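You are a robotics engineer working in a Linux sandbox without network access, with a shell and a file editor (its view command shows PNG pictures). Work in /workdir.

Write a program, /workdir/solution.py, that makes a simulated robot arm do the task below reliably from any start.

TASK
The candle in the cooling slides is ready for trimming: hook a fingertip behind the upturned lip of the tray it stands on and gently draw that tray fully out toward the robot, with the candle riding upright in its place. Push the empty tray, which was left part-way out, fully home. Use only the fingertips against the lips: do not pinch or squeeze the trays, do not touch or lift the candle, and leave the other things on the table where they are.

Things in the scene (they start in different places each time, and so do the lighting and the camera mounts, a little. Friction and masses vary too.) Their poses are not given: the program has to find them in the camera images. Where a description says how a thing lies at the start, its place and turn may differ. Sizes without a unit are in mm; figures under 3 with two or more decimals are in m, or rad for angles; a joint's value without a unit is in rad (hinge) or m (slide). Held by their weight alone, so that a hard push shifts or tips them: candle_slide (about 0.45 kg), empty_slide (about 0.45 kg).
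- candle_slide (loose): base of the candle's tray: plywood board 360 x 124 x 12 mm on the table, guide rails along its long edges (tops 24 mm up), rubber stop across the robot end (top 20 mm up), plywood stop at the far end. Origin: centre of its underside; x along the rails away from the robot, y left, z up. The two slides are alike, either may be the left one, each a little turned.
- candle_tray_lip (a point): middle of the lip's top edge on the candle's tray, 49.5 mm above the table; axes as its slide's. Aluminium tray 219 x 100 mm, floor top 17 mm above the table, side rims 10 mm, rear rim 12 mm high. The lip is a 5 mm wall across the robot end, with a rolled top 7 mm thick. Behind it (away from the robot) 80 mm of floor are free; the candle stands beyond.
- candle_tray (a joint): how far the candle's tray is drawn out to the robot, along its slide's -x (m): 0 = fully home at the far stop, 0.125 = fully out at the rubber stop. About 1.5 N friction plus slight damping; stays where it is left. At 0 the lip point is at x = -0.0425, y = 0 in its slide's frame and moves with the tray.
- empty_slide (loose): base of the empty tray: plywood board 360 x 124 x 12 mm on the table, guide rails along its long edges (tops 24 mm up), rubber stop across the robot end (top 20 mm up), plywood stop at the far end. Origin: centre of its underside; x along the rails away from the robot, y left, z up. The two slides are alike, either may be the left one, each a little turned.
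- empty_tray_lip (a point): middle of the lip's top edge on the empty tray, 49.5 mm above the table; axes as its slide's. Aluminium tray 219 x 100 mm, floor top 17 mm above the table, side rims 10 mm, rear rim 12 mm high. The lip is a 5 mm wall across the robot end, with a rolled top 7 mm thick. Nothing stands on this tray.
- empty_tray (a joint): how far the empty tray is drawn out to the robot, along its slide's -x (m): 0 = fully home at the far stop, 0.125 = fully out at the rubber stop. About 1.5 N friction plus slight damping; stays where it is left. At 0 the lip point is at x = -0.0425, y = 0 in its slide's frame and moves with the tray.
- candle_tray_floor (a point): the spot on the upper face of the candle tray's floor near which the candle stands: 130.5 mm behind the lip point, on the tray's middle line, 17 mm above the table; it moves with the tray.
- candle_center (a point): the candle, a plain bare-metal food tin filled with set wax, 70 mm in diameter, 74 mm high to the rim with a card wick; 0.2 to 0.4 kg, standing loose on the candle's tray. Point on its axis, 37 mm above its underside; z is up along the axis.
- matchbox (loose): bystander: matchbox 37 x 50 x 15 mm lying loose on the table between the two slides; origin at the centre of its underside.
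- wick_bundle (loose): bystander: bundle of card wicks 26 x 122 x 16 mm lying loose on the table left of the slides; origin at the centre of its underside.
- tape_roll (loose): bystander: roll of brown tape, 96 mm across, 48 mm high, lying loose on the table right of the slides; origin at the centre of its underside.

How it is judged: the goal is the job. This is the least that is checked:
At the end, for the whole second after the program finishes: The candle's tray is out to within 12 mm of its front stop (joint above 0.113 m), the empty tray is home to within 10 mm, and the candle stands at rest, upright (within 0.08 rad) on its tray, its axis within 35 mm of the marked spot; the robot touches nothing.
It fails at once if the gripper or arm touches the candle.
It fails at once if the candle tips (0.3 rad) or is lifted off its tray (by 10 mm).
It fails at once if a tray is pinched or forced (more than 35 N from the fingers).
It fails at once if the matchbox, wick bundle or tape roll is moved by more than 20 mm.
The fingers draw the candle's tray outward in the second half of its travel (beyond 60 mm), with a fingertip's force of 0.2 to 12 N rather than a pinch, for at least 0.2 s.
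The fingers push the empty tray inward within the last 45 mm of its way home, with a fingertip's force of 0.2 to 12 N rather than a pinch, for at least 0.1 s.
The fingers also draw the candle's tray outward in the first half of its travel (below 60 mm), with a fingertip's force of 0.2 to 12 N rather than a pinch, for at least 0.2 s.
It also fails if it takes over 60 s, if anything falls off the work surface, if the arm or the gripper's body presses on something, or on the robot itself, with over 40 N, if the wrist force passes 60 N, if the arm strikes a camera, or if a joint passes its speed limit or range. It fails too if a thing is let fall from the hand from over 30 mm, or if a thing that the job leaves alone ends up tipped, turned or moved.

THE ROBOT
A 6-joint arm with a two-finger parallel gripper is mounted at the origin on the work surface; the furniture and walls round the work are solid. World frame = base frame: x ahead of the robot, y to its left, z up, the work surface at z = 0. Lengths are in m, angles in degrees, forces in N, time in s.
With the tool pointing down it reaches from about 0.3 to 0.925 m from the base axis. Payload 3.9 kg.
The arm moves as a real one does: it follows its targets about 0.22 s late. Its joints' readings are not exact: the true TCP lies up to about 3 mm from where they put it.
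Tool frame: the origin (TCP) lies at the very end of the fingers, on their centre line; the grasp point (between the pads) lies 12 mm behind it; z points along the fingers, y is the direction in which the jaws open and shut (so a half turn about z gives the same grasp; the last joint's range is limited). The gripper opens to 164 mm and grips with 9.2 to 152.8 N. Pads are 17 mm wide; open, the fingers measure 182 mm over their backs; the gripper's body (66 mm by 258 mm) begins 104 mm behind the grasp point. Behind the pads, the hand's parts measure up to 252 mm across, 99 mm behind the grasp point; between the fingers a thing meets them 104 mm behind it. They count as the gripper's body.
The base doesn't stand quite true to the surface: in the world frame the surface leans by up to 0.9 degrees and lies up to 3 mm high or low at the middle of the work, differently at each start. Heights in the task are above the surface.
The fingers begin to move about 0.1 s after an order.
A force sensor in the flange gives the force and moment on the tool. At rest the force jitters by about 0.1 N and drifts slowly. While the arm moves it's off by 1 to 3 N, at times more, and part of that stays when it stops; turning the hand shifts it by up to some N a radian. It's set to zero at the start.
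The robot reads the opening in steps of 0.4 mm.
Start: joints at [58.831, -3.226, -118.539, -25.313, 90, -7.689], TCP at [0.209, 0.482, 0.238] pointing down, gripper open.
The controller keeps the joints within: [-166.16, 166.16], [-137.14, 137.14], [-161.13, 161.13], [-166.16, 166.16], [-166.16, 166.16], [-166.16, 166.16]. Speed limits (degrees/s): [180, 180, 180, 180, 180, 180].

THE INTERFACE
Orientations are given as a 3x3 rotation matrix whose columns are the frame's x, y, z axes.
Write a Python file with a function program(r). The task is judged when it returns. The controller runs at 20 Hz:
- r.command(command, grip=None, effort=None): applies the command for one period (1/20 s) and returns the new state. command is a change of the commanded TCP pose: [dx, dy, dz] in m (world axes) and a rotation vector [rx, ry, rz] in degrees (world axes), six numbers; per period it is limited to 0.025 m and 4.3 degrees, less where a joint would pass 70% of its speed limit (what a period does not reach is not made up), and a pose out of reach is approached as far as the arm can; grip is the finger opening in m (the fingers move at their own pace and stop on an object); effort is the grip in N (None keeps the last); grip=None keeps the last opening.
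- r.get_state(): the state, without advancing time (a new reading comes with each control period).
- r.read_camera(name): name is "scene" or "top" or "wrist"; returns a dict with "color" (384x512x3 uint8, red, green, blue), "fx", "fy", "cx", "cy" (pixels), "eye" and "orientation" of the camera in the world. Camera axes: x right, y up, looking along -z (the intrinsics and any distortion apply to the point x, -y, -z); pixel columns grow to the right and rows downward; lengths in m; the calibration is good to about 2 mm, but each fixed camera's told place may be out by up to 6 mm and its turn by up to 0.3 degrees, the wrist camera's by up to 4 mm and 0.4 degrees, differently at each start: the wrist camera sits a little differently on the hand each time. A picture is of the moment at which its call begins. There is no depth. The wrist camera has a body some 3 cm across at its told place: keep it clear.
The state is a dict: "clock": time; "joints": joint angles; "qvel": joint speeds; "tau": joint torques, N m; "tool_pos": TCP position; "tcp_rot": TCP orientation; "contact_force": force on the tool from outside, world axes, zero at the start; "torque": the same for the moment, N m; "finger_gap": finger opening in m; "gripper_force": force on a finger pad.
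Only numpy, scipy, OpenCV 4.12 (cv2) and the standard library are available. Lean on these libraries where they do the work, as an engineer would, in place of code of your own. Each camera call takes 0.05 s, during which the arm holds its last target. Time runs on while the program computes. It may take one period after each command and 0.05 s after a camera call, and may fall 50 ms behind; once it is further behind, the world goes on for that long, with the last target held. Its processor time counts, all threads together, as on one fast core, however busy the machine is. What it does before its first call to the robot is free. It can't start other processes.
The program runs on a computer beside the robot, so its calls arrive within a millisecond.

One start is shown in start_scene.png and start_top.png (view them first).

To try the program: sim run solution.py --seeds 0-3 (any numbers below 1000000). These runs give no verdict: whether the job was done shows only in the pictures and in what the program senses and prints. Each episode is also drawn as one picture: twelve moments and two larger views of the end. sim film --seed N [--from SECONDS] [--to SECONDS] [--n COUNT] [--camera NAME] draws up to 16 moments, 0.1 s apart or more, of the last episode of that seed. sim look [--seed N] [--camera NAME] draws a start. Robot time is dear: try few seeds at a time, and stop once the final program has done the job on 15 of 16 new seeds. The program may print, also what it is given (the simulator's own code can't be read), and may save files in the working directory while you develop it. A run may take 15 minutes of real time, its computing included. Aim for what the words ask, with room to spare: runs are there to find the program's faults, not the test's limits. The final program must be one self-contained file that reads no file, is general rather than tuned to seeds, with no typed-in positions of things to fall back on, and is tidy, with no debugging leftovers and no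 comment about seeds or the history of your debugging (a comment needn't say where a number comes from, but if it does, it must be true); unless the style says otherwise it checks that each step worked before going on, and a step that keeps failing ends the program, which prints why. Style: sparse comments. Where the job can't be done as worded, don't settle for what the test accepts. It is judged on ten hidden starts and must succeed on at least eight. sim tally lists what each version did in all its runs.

View /workdir/start_scene.png

View /workdir/start_top.png

```bash
cd /workdir; ls -la; sim --help; python3 -c "import matplotlib; print('mpl')"; nproc
```

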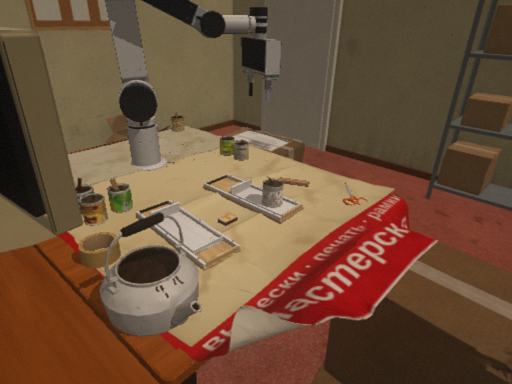

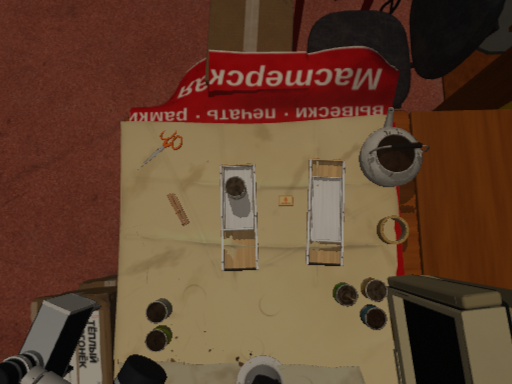

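```text
total 540
drwxr-xr-x  3 agent agent   4096 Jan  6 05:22 .
drwxr-xr-x 23 root  root    4096 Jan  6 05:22 ..
drwxr-xr-x  2 agent agent   4096 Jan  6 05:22 pics
-rw-r--r--  1 agent agent 306330 Jan  1  1970 start_scene.png
-rw-r--r--  1 agent agent 232903 Jan  1  1970 start_top.png
usage: sim [-h] {run,look,film,tally} ...

positional arguments:
  {run,look,film,tally}

options:
  -h, --help            show this help message and exit
4
Traceback (most recent call last):
  File "<string>", line 1, in <module>
    import matplotlib; print('mpl')
    ^^^^^^^^^^^^^^^^^
ModuleNotFoundError: No module named 'matplotlib'
```

```bash
cd /workdir; ls pics; for c in run look film tally; do sim $c --help; done
python3 -c "
import cv2
a=cv2.imread('start_top.png')[140:290,200:370];cv2.imwrite('/tmp/a.png',cv2.resize(a,None,fx=6,fy=6,interpolation=cv2.INTER_CUBIC))
a=cv2.imread('start_scene.png')[160:280,120:320];cv2.imwrite('/tmp/b.png',cv2.resize(a,None,fx=6,fy=6,interpolation=cv2.INTER_CUBIC))"
```

View /tmp/a.png

View /tmp/b.png

```text
usage: sim run [-h] [--seeds SEEDS] [--film] program

positional arguments:
  program

options:
  -h, --help     show this help message and exit
  --seeds SEEDS
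  --film
usage: sim look [-h] [--seed SEED] [--camera CAMERA]

options:
  -h, --help       show this help message and exit
  --seed SEED
  --camera CAMERA
usage: sim film [-h] [--seed SEED] [--from START] [--to STOP] [--n N]
                [--camera CAMERA]

options:
  -h, --help       show this help message and exit
  --seed SEED
  --from START
  --to STOP
  --n N
  --camera CAMERA
usage: sim tally [-h] [program]

positional arguments:
  program

options:
  -h, --help  show this help message and exit
```

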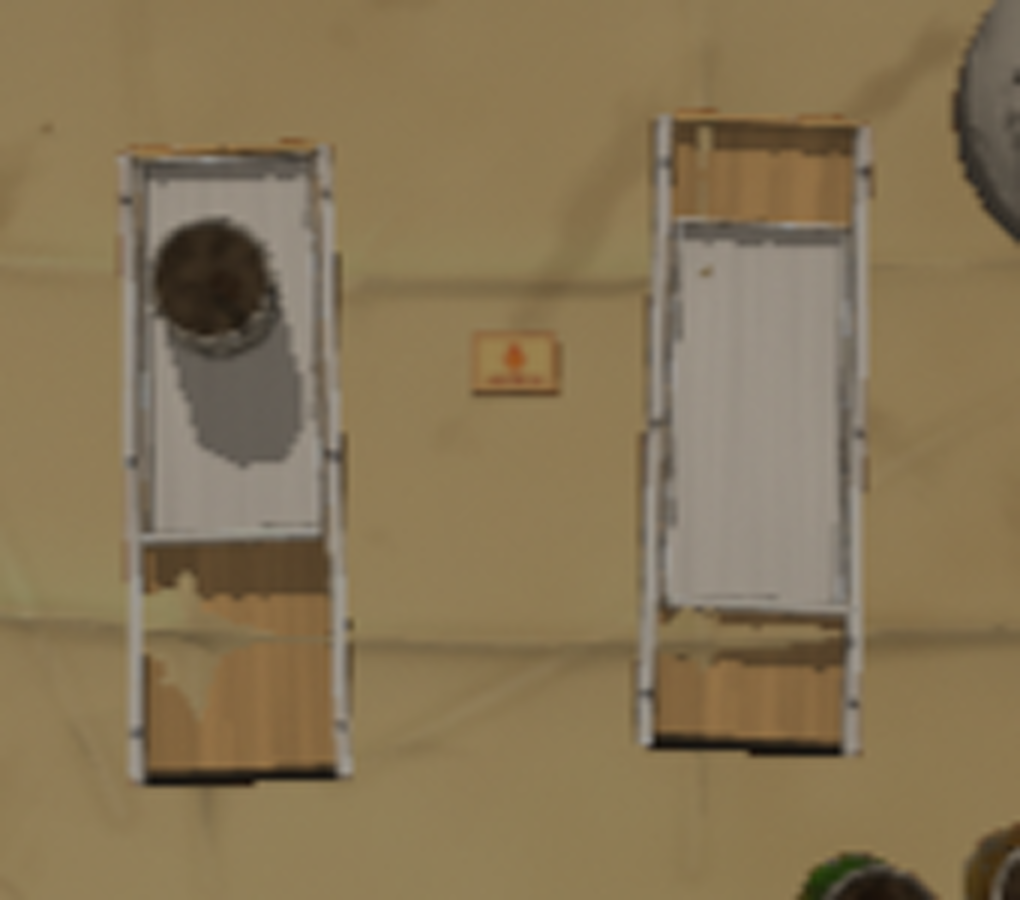

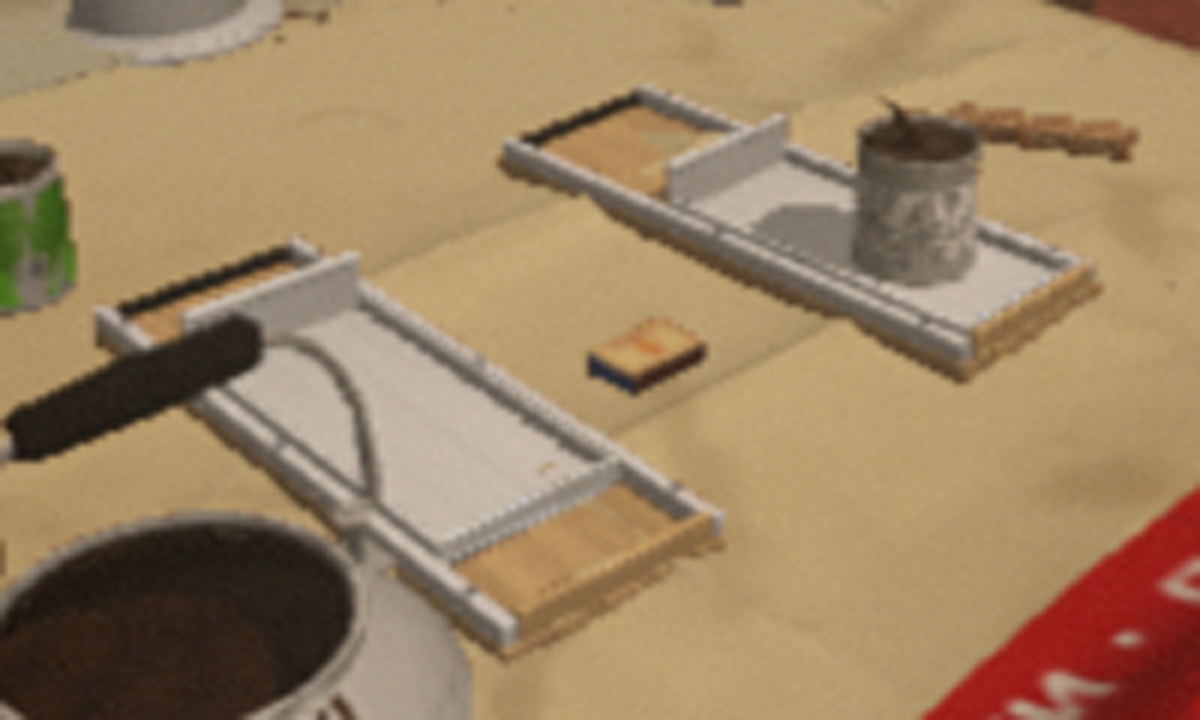

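```bash
cd /workdir; for s in 1 2 3 4 5 6 7 8; do sim look --seed $s --camera top; done; sim look --seed 1 --camera wrist; ls pics
```

```text
picture: /workdir/pics/look_1.png
picture: /workdir/pics/look_2.png
picture: /workdir/pics/look_3.png
picture: /workdir/pics/look_4.png
picture: /workdir/pics/look_5.png
picture: /workdir/pics/look_6.png
picture: /workdir/pics/look_7.png
picture: /workdir/pics/look_8.png
picture: /workdir/pics/look_9.png
look_1.png
look_2.png
look_3.png
look_4.png
look_5.png
look_6.png
look_7.png
look_8.png
look_9.png
```

```bash
cd /workdir; python3 -c "
import cv2,numpy as np
a=[cv2.imread(f'pics/look_{i}.png') for i in range(1,10)];print([x.shape for x in a])
a=[cv2.resize(x,(512,384)) for x in a]
cv2.imwrite('/tmp/a.png',np.vstack([np.hstack(a[i:i+3]) for i in (0,3,6)]))"
```

View /tmp/a.png

```text
[(384, 512, 3), (384, 512, 3), (384, 512, 3), (384, 512, 3), (384, 512, 3), (384, 512, 3), (384, 512, 3), (384, 512, 3), (384, 512, 3)]
```

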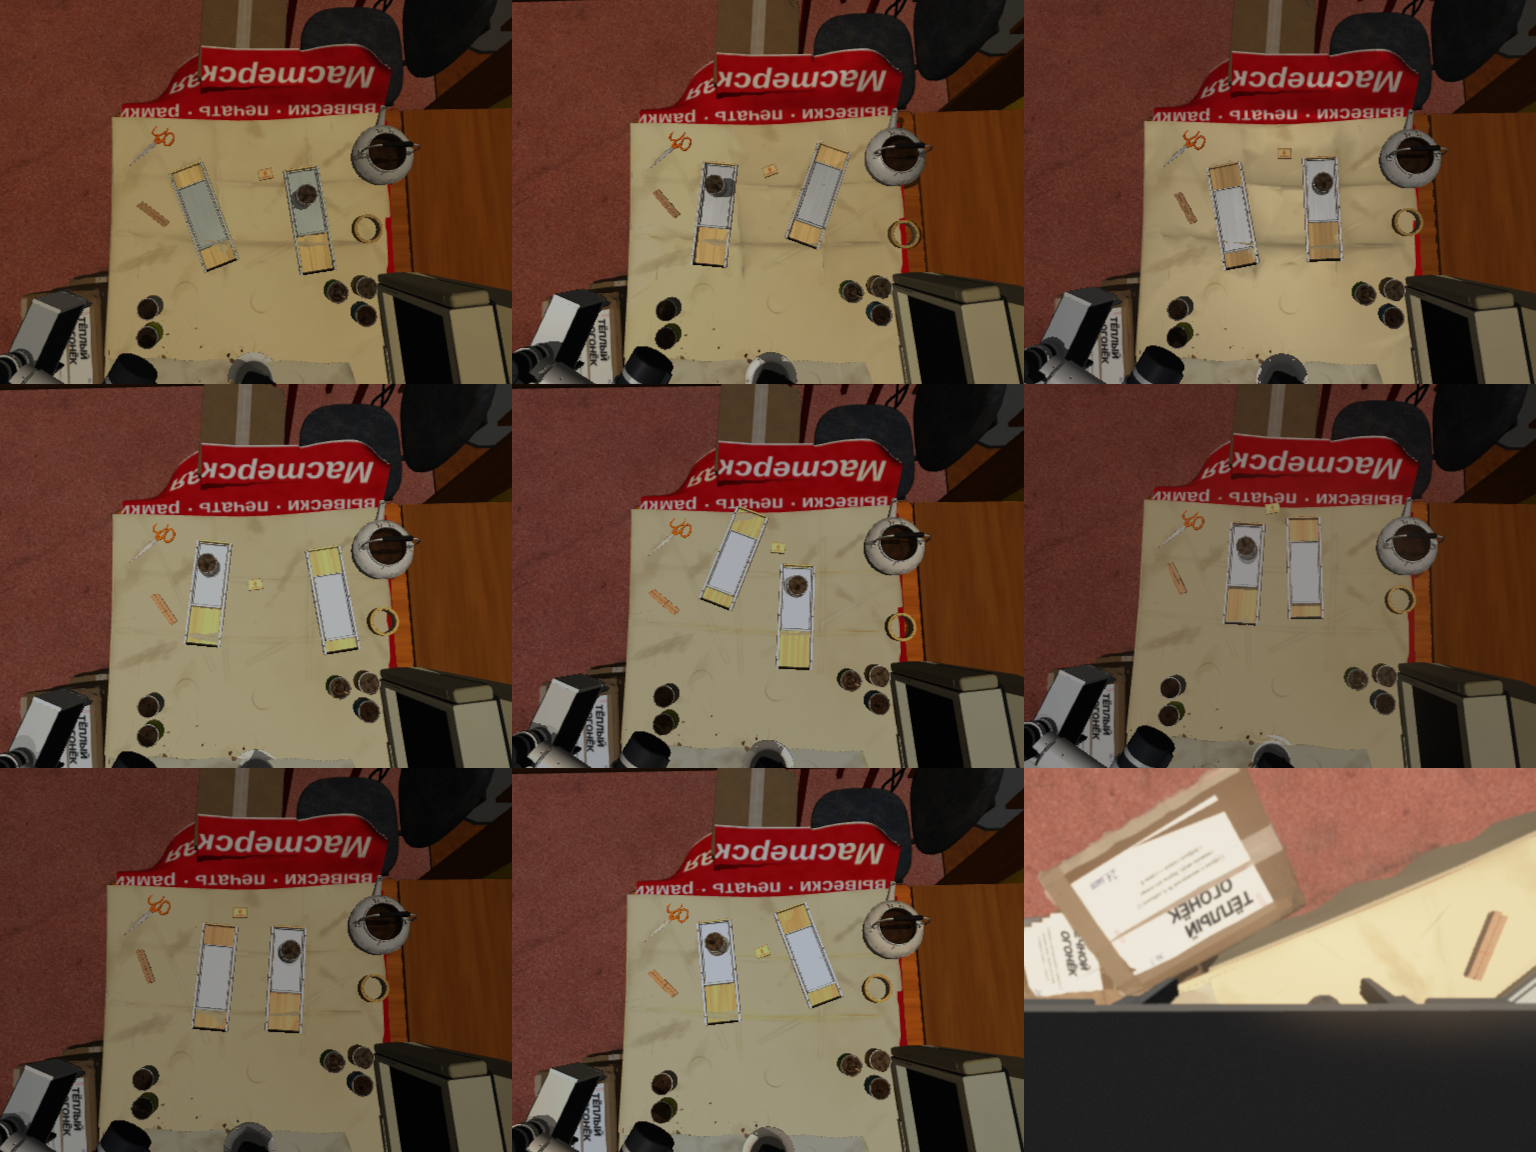

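```bash
cd /workdir; mkdir -p data; cat > grab.py <<'E'
import numpy as np, pickle, os
def program(r):
    d={n:r.read_camera(n) for n in ("top","scene","wrist")}
    d['state']=r.get_state()
    k=len(os.listdir('data'))
    pickle.dump(d,open(f'data/s{k}_{os.getpid()}_{int(d["top"]["color"].sum())}.pkl','wb'))
    np.set_printoptions(precision=4,suppress=True)
    for n in ("top","scene","wrist"): print(n,{k:v for k,v in d[n].items() if k!='color'})
    print(d['state'])
E
sim run grab.py --seeds 1; ls data
```

```text
seed 1: ran (1.45 s)
  peaks (forces smoothed over 0.04 s; joint_speed as a share of its limit): {'wrist_N': 0.03, 'joint_speed': 0.0}
  printed:
    top {'fx': 396.3372193196921, 'fy': 396.3372193196921, 'cx': 260.0566237579076, 'cy': 188.72382685063965, 'eye': array([ 0.459 , -0.0164,  1.3603]), 'orientation': array([[-0.0191,  0.993 , -0.1168],
           [-0.9998, -0.0184,  0.0075],
           [ 0.0053,  0.1169,  0.9931]])}
    scene {'fx': 352.1596712266292, 'fy': 352.1596712266292, 'cx': 255.1889644590743, 'cy': 194.68412591052507, 'eye': array([ 1.2837, -0.7427,  0.5409]), 'orientation': array([[ 0.7612, -0.2865,  0.5818],
           [ 0.6484,  0.3484, -0.6769],
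           [-0.0088,  0.8925,  0.451 ]])}
    wrist {'fx': 267.80108426854474, 'fy': 267.80108426854474, 'cx': 256.8186592427403, 'cy': 190.20611713064437, 'eye': array([0.2482, 0.5459, 0.4703]), 'orientation': array([[ 0.9173,  0.3889,  0.0857],
           [-0.3982,  0.8958,  0.1973],
           [-0.    , -0.2151,  0.9766]])}
    {'clock': 0.15, 'joints': array([  58.8309,   -3.208 , -118.5765,  -25.2892,   90.0003,   -7.6894]), 'qvel': array([-0.008 , -0.0251, -0.0359, -0.0096,  0.0068,  0.0177]), 'tau': array([ -0.3971, -26.3094,  29.63  ,  -7.7806,   0.0034,   0.0209]), 'tool_pos': array([0.209 , 0.4812, 0.2379]), 'tcp_rot': array([[ 0.3984,  0.9172, -0.0007],
           [ 0.9172, -0.3984, -0.0012],
           [-0.0014, -0.0002, -1.    ]]), 'contact_force': array([ 0.0609, -0.0207, -0.0027]), 'torque': array([0.0061, 0.0008, 0.0004]), 'gripper_force': 0.0, 'finger_gap': 0.163924}
1 run
s0_1010_44808477.pkl
```

```bash
cd /workdir; for s in $(seq 9 24); do sim look --seed $s --camera top >/dev/null; done; mkdir -p tops; i=0; for k in 1 2 3 4 5 6 7 8 $(seq 10 25); do i=$((i+1)); cp pics/look_$k.png tops/$i.png; done; ls pics
cat > /tmp/v.py <<'E'
import cv2,numpy as np
o=[];p=[]
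for i in range(1,25):
    a=cv2.imread(f'tops/{i}.png')[100:310,140:400]
    f=a.astype(np.float32)+5
    g=np.log(f[...,0]/f[...,2]); g-=np.median(g)
    o.append(a);p.append(np.clip(g*300+60,0,255).astype(np.uint8))
t=lambda a:np.vstack([np.hstack(a[i:i+6]) for i in range(0,24,6)])
cv2.imwrite('/tmp/a.png',t(o));cv2.imwrite('/tmp/b.png',t(p))
E
python3 /tmp/v.py
```

View /tmp/a.png

View /tmp/b.png

```text
look_1.png
look_10.png
look_11.png
look_12.png
look_13.png
look_14.png
look_15.png
look_16.png
look_17.png
look_18.png
look_19.png
look_2.png
look_20.png
look_21.png
look_22.png
look_23.png
look_24.png
look_25.png
look_3.png
look_4.png
look_5.png
look_6.png
look_7.png
look_8.png
look_9.png
```

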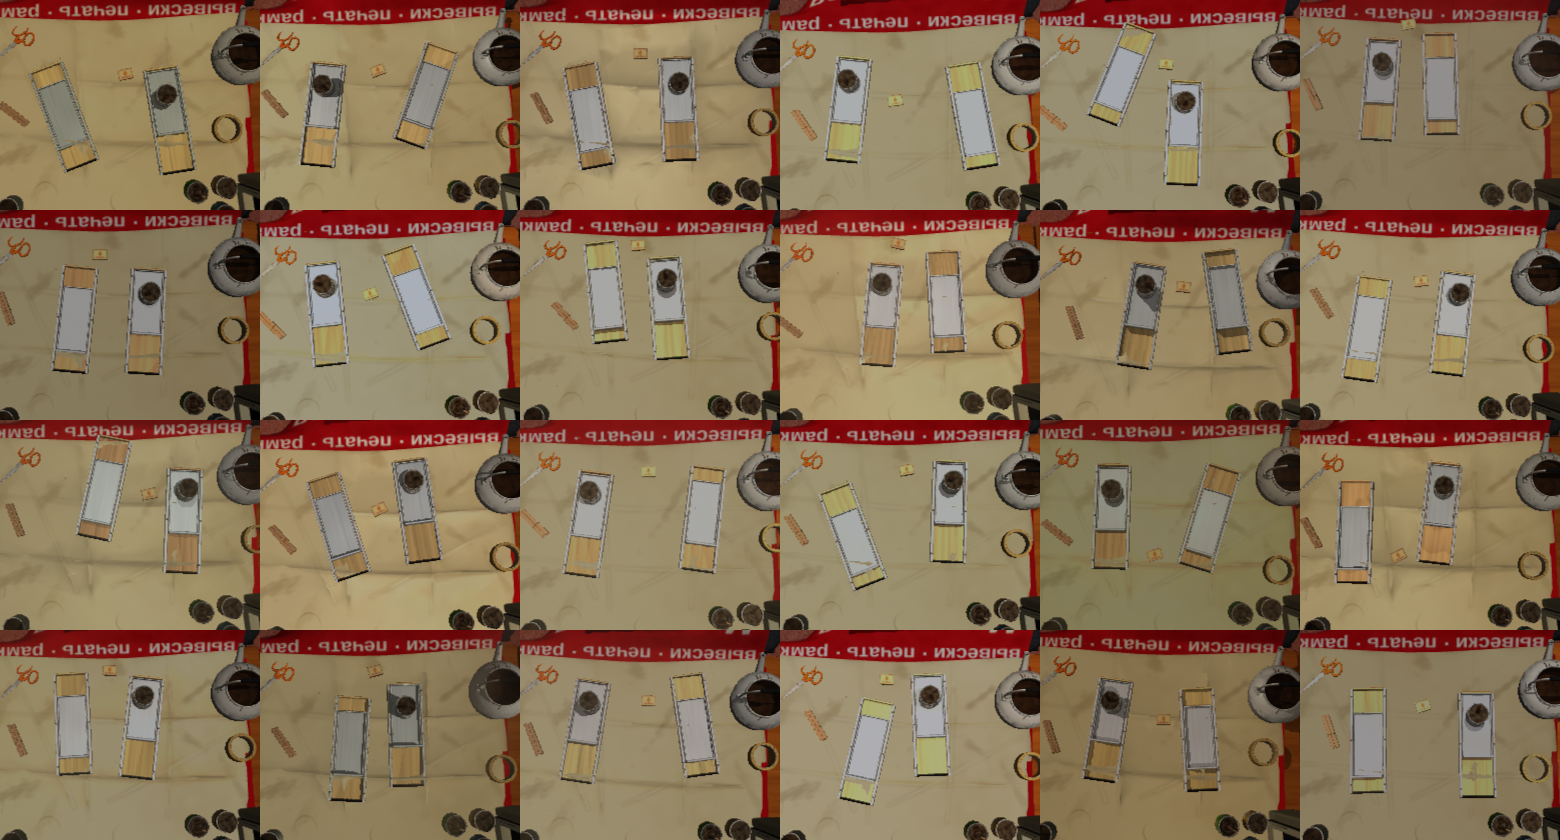

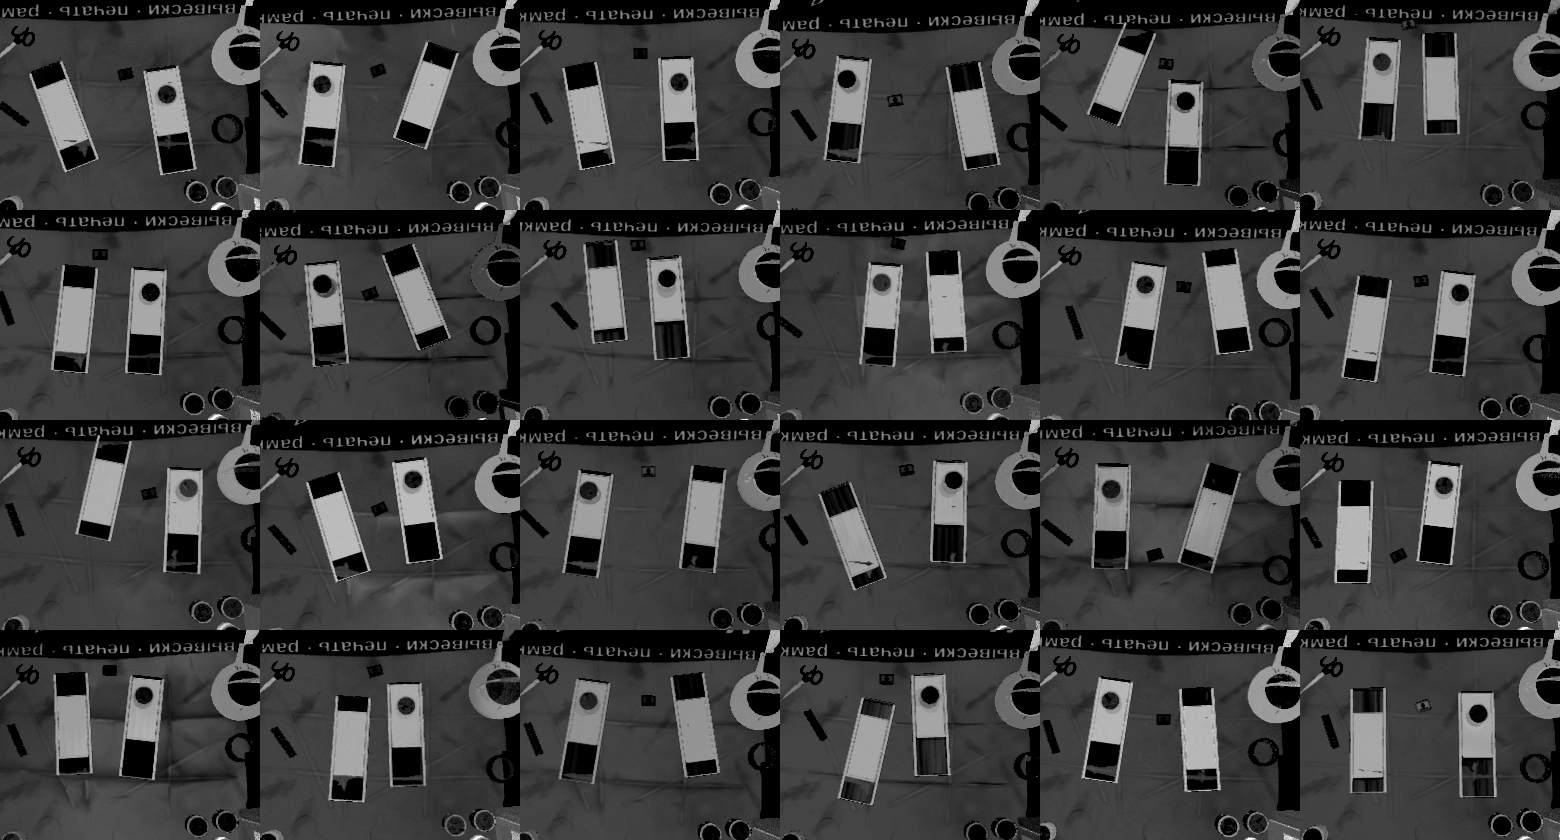

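```bash
cd /workdir; cat > dev.py <<'E'
import numpy as np, cv2
from scipy.spatial.transform import Rotation as Rot
from scipy import ndimage
def project(cam,p):
    c=(p-cam['eye'])@cam['orientation']
    return cam['cx']+cam['fx']*c[...,0]/-c[...,2], cam['cy']+cam['fy']*c[...,1]/c[...,2]
def sample(img,cam,p):
    u,v=project(cam,p)
    return cv2.remap(img,u.astype(np.float32),v.astype(np.float32),cv2.INTER_LINEAR,borderMode=cv2.BORDER_REPLICATE)
def blueness(cam):
    f=cam['color'].astype(np.float32)+5
    return np.log(f[...,2]/f[...,0])
def axes(yaw): return Rot.from_euler('z',yaw).as_matrix()
def find(cam):
    S=0.003
    X,Y=np.meshgrid(np.arange(.15,1.1,S),np.arange(-.55,.55,S),indexing='ij')
    m=sample(blueness(cam),cam,np.dstack([X,Y,np.full_like(X,.024)]))
    m=np.clip(m-np.median(m),0,.3)
    n=72
    a,b=np.meshgrid(*[np.arange(-n,n+1)*S]*2,indexing='ij')
    best=np.full(m.shape,-1.);by=np.zeros(m.shape)
    for yaw in np.radians(np.arange(-40,41,2)):
        x=a*np.cos(yaw)+b*np.sin(yaw);y=abs(-a*np.sin(yaw)+b*np.cos(yaw))
        pos=((abs(x)<.18)&(abs(y-.057)<.004))|((abs(x+.176)<.004)&(y<.055))
        neg=((abs(x)<.2)&(abs(y-.07)<.006))|((abs(abs(x)-.195)<.008)&(y<.07))
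        core=(abs(x)<.035)&(y<.05)
        k=(pos/pos.sum()+.3*core/core.sum()-1.3*neg/neg.sum()).astype(np.float32)
        s=cv2.filter2D(m,-1,k)
        by[s>best]=yaw;best=np.maximum(best,s)
    out=[]
    for _ in range(3):
        i=np.unravel_index(best.argmax(),best.shape)
        out.append((X[i],Y[i],by[i],best[i]))
        best[(abs(X-X[i])<.3)&(abs(Y-Y[i])<.13)]=-1
    return out
E
cat > /tmp/t.py <<'E'
import sys;sys.path.insert(0,'/workdir')
from dev import *
import pickle,glob,time
cam=pickle.load(open(glob.glob('data/s0*')[0],'rb'))['top']
for i in range(1,25):
    cam['color']=cv2.imread(f'tops/{i}.png')[...,::-1];t=time.time()
    print(i,np.round(find(cam),3).tolist(),round(time.time()-t,2))
E
python3 /tmp/t.py
cp dev.py grab.py; cat >> grab.py <<'E'
import pickle,os
def program(r):
    d={'top':r.read_camera('top'),'scene':r.read_camera('scene'),'w':[]}
    sl=find(d['top'])[:2];d['sl']=sl;print(sl)
    s=r.get_state();P=s['tool_pos'].copy();R=s['tcp_rot'].copy();log=[]
    def go(p,yaw,v=.3):
        nonlocal P,R
        Rt=axes(yaw)@np.diag([1,-1,-1.]);rv=Rot.from_matrix(Rt@R.T).as_rotvec(degrees=True);dp=np.array(p)-P
        n=int(max(np.linalg.norm(dp)/v,np.linalg.norm(rv)/50,.3)*1.5*20)
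        u=np.diff((1-np.cos(np.linspace(0,np.pi,n+1)))/2)
        for w in list(u)+[0]*12: log.append(r.command(np.r_[dp*w,rv*w],grip=.002,effort=10))
        P=np.array(p);R=Rt
        print(P,log[-1]['tool_pos'],log[-1]['contact_force'],log[-1]['joints'])
    for x,y,yaw,_ in sorted(sl,key=lambda s:-s[1]):
        for back,z in((-.07,.25),(-.07,.16)):
            go(np.array([x,y,z])+axes(yaw)[:,0]*back,yaw)
            d['w'].append((r.read_camera('wrist'),r.get_state()))
    d['log']=log
    pickle.dump(d,open(f'data/w_{int(d["top"]["color"].sum())}.pkl','wb'))
E
sim run grab.py --seeds 1
```

```text
1 [[0.51, -0.19, 0.14, 0.343], [0.528, 0.167, 0.349, 0.324], [0.159, -0.526, 0.0, 0.148]] 0.24
2 [[0.6, -0.184, -0.349, 0.31], [0.54, 0.17, -0.105, 0.259], [1.098, -0.469, 0.0, 0.163]] 0.22
3 [[0.552, -0.154, 0.0, 0.31], [0.534, 0.152, 0.175, 0.303], [1.083, -0.511, 0.209, 0.153]] 0.22
4 [[0.522, -0.268, 0.14, 0.321], [0.552, 0.152, -0.14, 0.283], [1.098, -0.463, 0.0, 0.185]] 0.23
5 [[0.474, -0.103, -0.07, 0.28], [0.726, 0.083, -0.384, 0.261], [1.095, -0.466, 0.0, 0.185]] 0.23
6 [[0.639, -0.094, 0.0, 0.285], [0.624, 0.11, -0.07, 0.273], [1.023, -0.535, -0.698, 0.158]] 0.23
7 [[0.543, -0.112, -0.07, 0.318], [0.555, 0.128, -0.105, 0.306], [1.098, -0.454, 0.0, 0.137]] 0.23
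8 [[0.63, -0.145, 0.349, 0.279], [0.57, 0.158, 0.105, 0.252], [1.095, -0.454, 0.0, 0.185]] 0.23
9 [[0.591, -0.118, 0.07, 0.286], [0.696, 0.098, 0.105, 0.267], [1.044, -0.544, 0.559, 0.147]] 0.23
10 [[0.612, -0.181, 0.035, 0.288], [0.57, 0.038, -0.105, 0.278], [1.098, -0.442, 0.0, 0.169]] 0.24
11 [[0.606, -0.253, 0.105, 0.327], [0.567, 0.038, -0.175, 0.307], [1.029, -0.541, 0.628, 0.163]] 0.24
12 [[0.537, -0.133, -0.14, 0.295], [0.525, 0.155, -0.175, 0.278], [1.095, -0.478, 0.0, 0.176]] 0.23
13 [[0.573, -0.238, -0.07, 0.333], [0.75, 0.014, -0.244, 0.3], [1.098, -0.55, -0.524, 0.163]] 0.23
14 [[0.612, -0.151, 0.105, 0.325], [0.561, 0.119, 0.279, 0.307], [1.095, -0.478, 0.0, 0.187]] 0.22
15 [[0.582, -0.238, -0.14, 0.305], [0.564, 0.152, -0.14, 0.273], [1.098, -0.55, -0.419, 0.155]] 0.22
16 [[0.612, -0.193, -0.07, 0.288], [0.534, 0.14, 0.349, 0.268], [1.026, -0.538, -0.698, 0.155]] 0.23
17 [[0.588, -0.193, -0.314, 0.272], [0.594, 0.14, -0.035, 0.252], [1.098, -0.532, 0.0, 0.124]] 0.23
18 [[0.609, -0.094, -0.14, 0.299], [0.552, 0.197, -0.035, 0.283], [1.02, -0.538, -0.698, 0.159]] 0.23
19 [[0.612, 0.137, 0.035, 0.26], [0.594, -0.1, -0.14, 0.257], [1.098, -0.466, 0.0, 0.182]] 0.24
20 [[0.522, 0.077, -0.07, 0.302], [0.567, -0.112, 0.0, 0.3], [1.098, -0.457, 0.0, 0.148]] 0.24
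21 [[0.597, -0.211, 0.105, 0.265], [0.588, 0.161, -0.175, 0.252], [1.092, -0.475, 0.0, 0.189]] 0.23
22 [[0.6, -0.127, 0.0, 0.283], [0.519, 0.086, -0.244, 0.271], [1.026, -0.538, 0.698, 0.167]] 0.25
23 [[0.549, -0.157, 0.035, 0.322], [0.588, 0.152, -0.175, 0.312], [1.095, -0.466, 0.0, 0.172]] 0.25
24 [[0.528, -0.214, 0.0, 0.321], [0.549, 0.152, 0.0, 0.302], [1.098, -0.55, -0.384, 0.158]] 0.24
seed 1: ran (8.96 s, 0.21 s of it while the program computed)
  peaks (forces smoothed over 0.04 s; joint_speed as a share of its limit): {'wrist_N': 2.57, 'joint_speed': 0.27}
  printed:
    [(np.float64(0.5100000000000003), np.float64(-0.18999999999999972), np.float64(0.13962634015954636), np.float64(0.3425968587398529)), (np.float64(0.5280000000000004), np.float64(0.1670000000000006), np.float64(0.3490658503988659), np.float64(0.32393333315849304))]
    [0.46222152 0.14305859 0.25      ] [0.46231765 0.14353739 0.25056887] [-3.8214623  -0.080705   -0.14439814] [   8.90612452   -9.96982257 -122.20150522  -22.30488013   90.00049637
      -11.10838756]
    [0.46222152 0.14305859 0.16      ] [0.462728   0.1434296  0.16116729] [-2.83921892  0.03475991 -0.25530363] [   8.88611961   -2.02325753 -132.37391649  -40.46698248   89.99999665
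      -11.10974378]
    [ 0.44068124 -0.19974212  0.25      ] [ 0.4409115  -0.19914218  0.2505245 ] [-4.16154506  0.0338011  -0.15173413] [ -32.68319438  -10.00888568 -122.23113112  -22.28294191   90.04644753
      -40.69767063]
    [ 0.44068124 -0.19974212  0.16      ] [ 0.4411084  -0.19948443  0.16112562] [-4.40347461  0.02375684  0.15388972] [ -32.70517353   -2.06356335 -132.40228688  -40.43255459   90.04682348
      -40.7039315 ]
seed 1 drawn, picture: /workdir/pics/film_2_1.png
1 run
```

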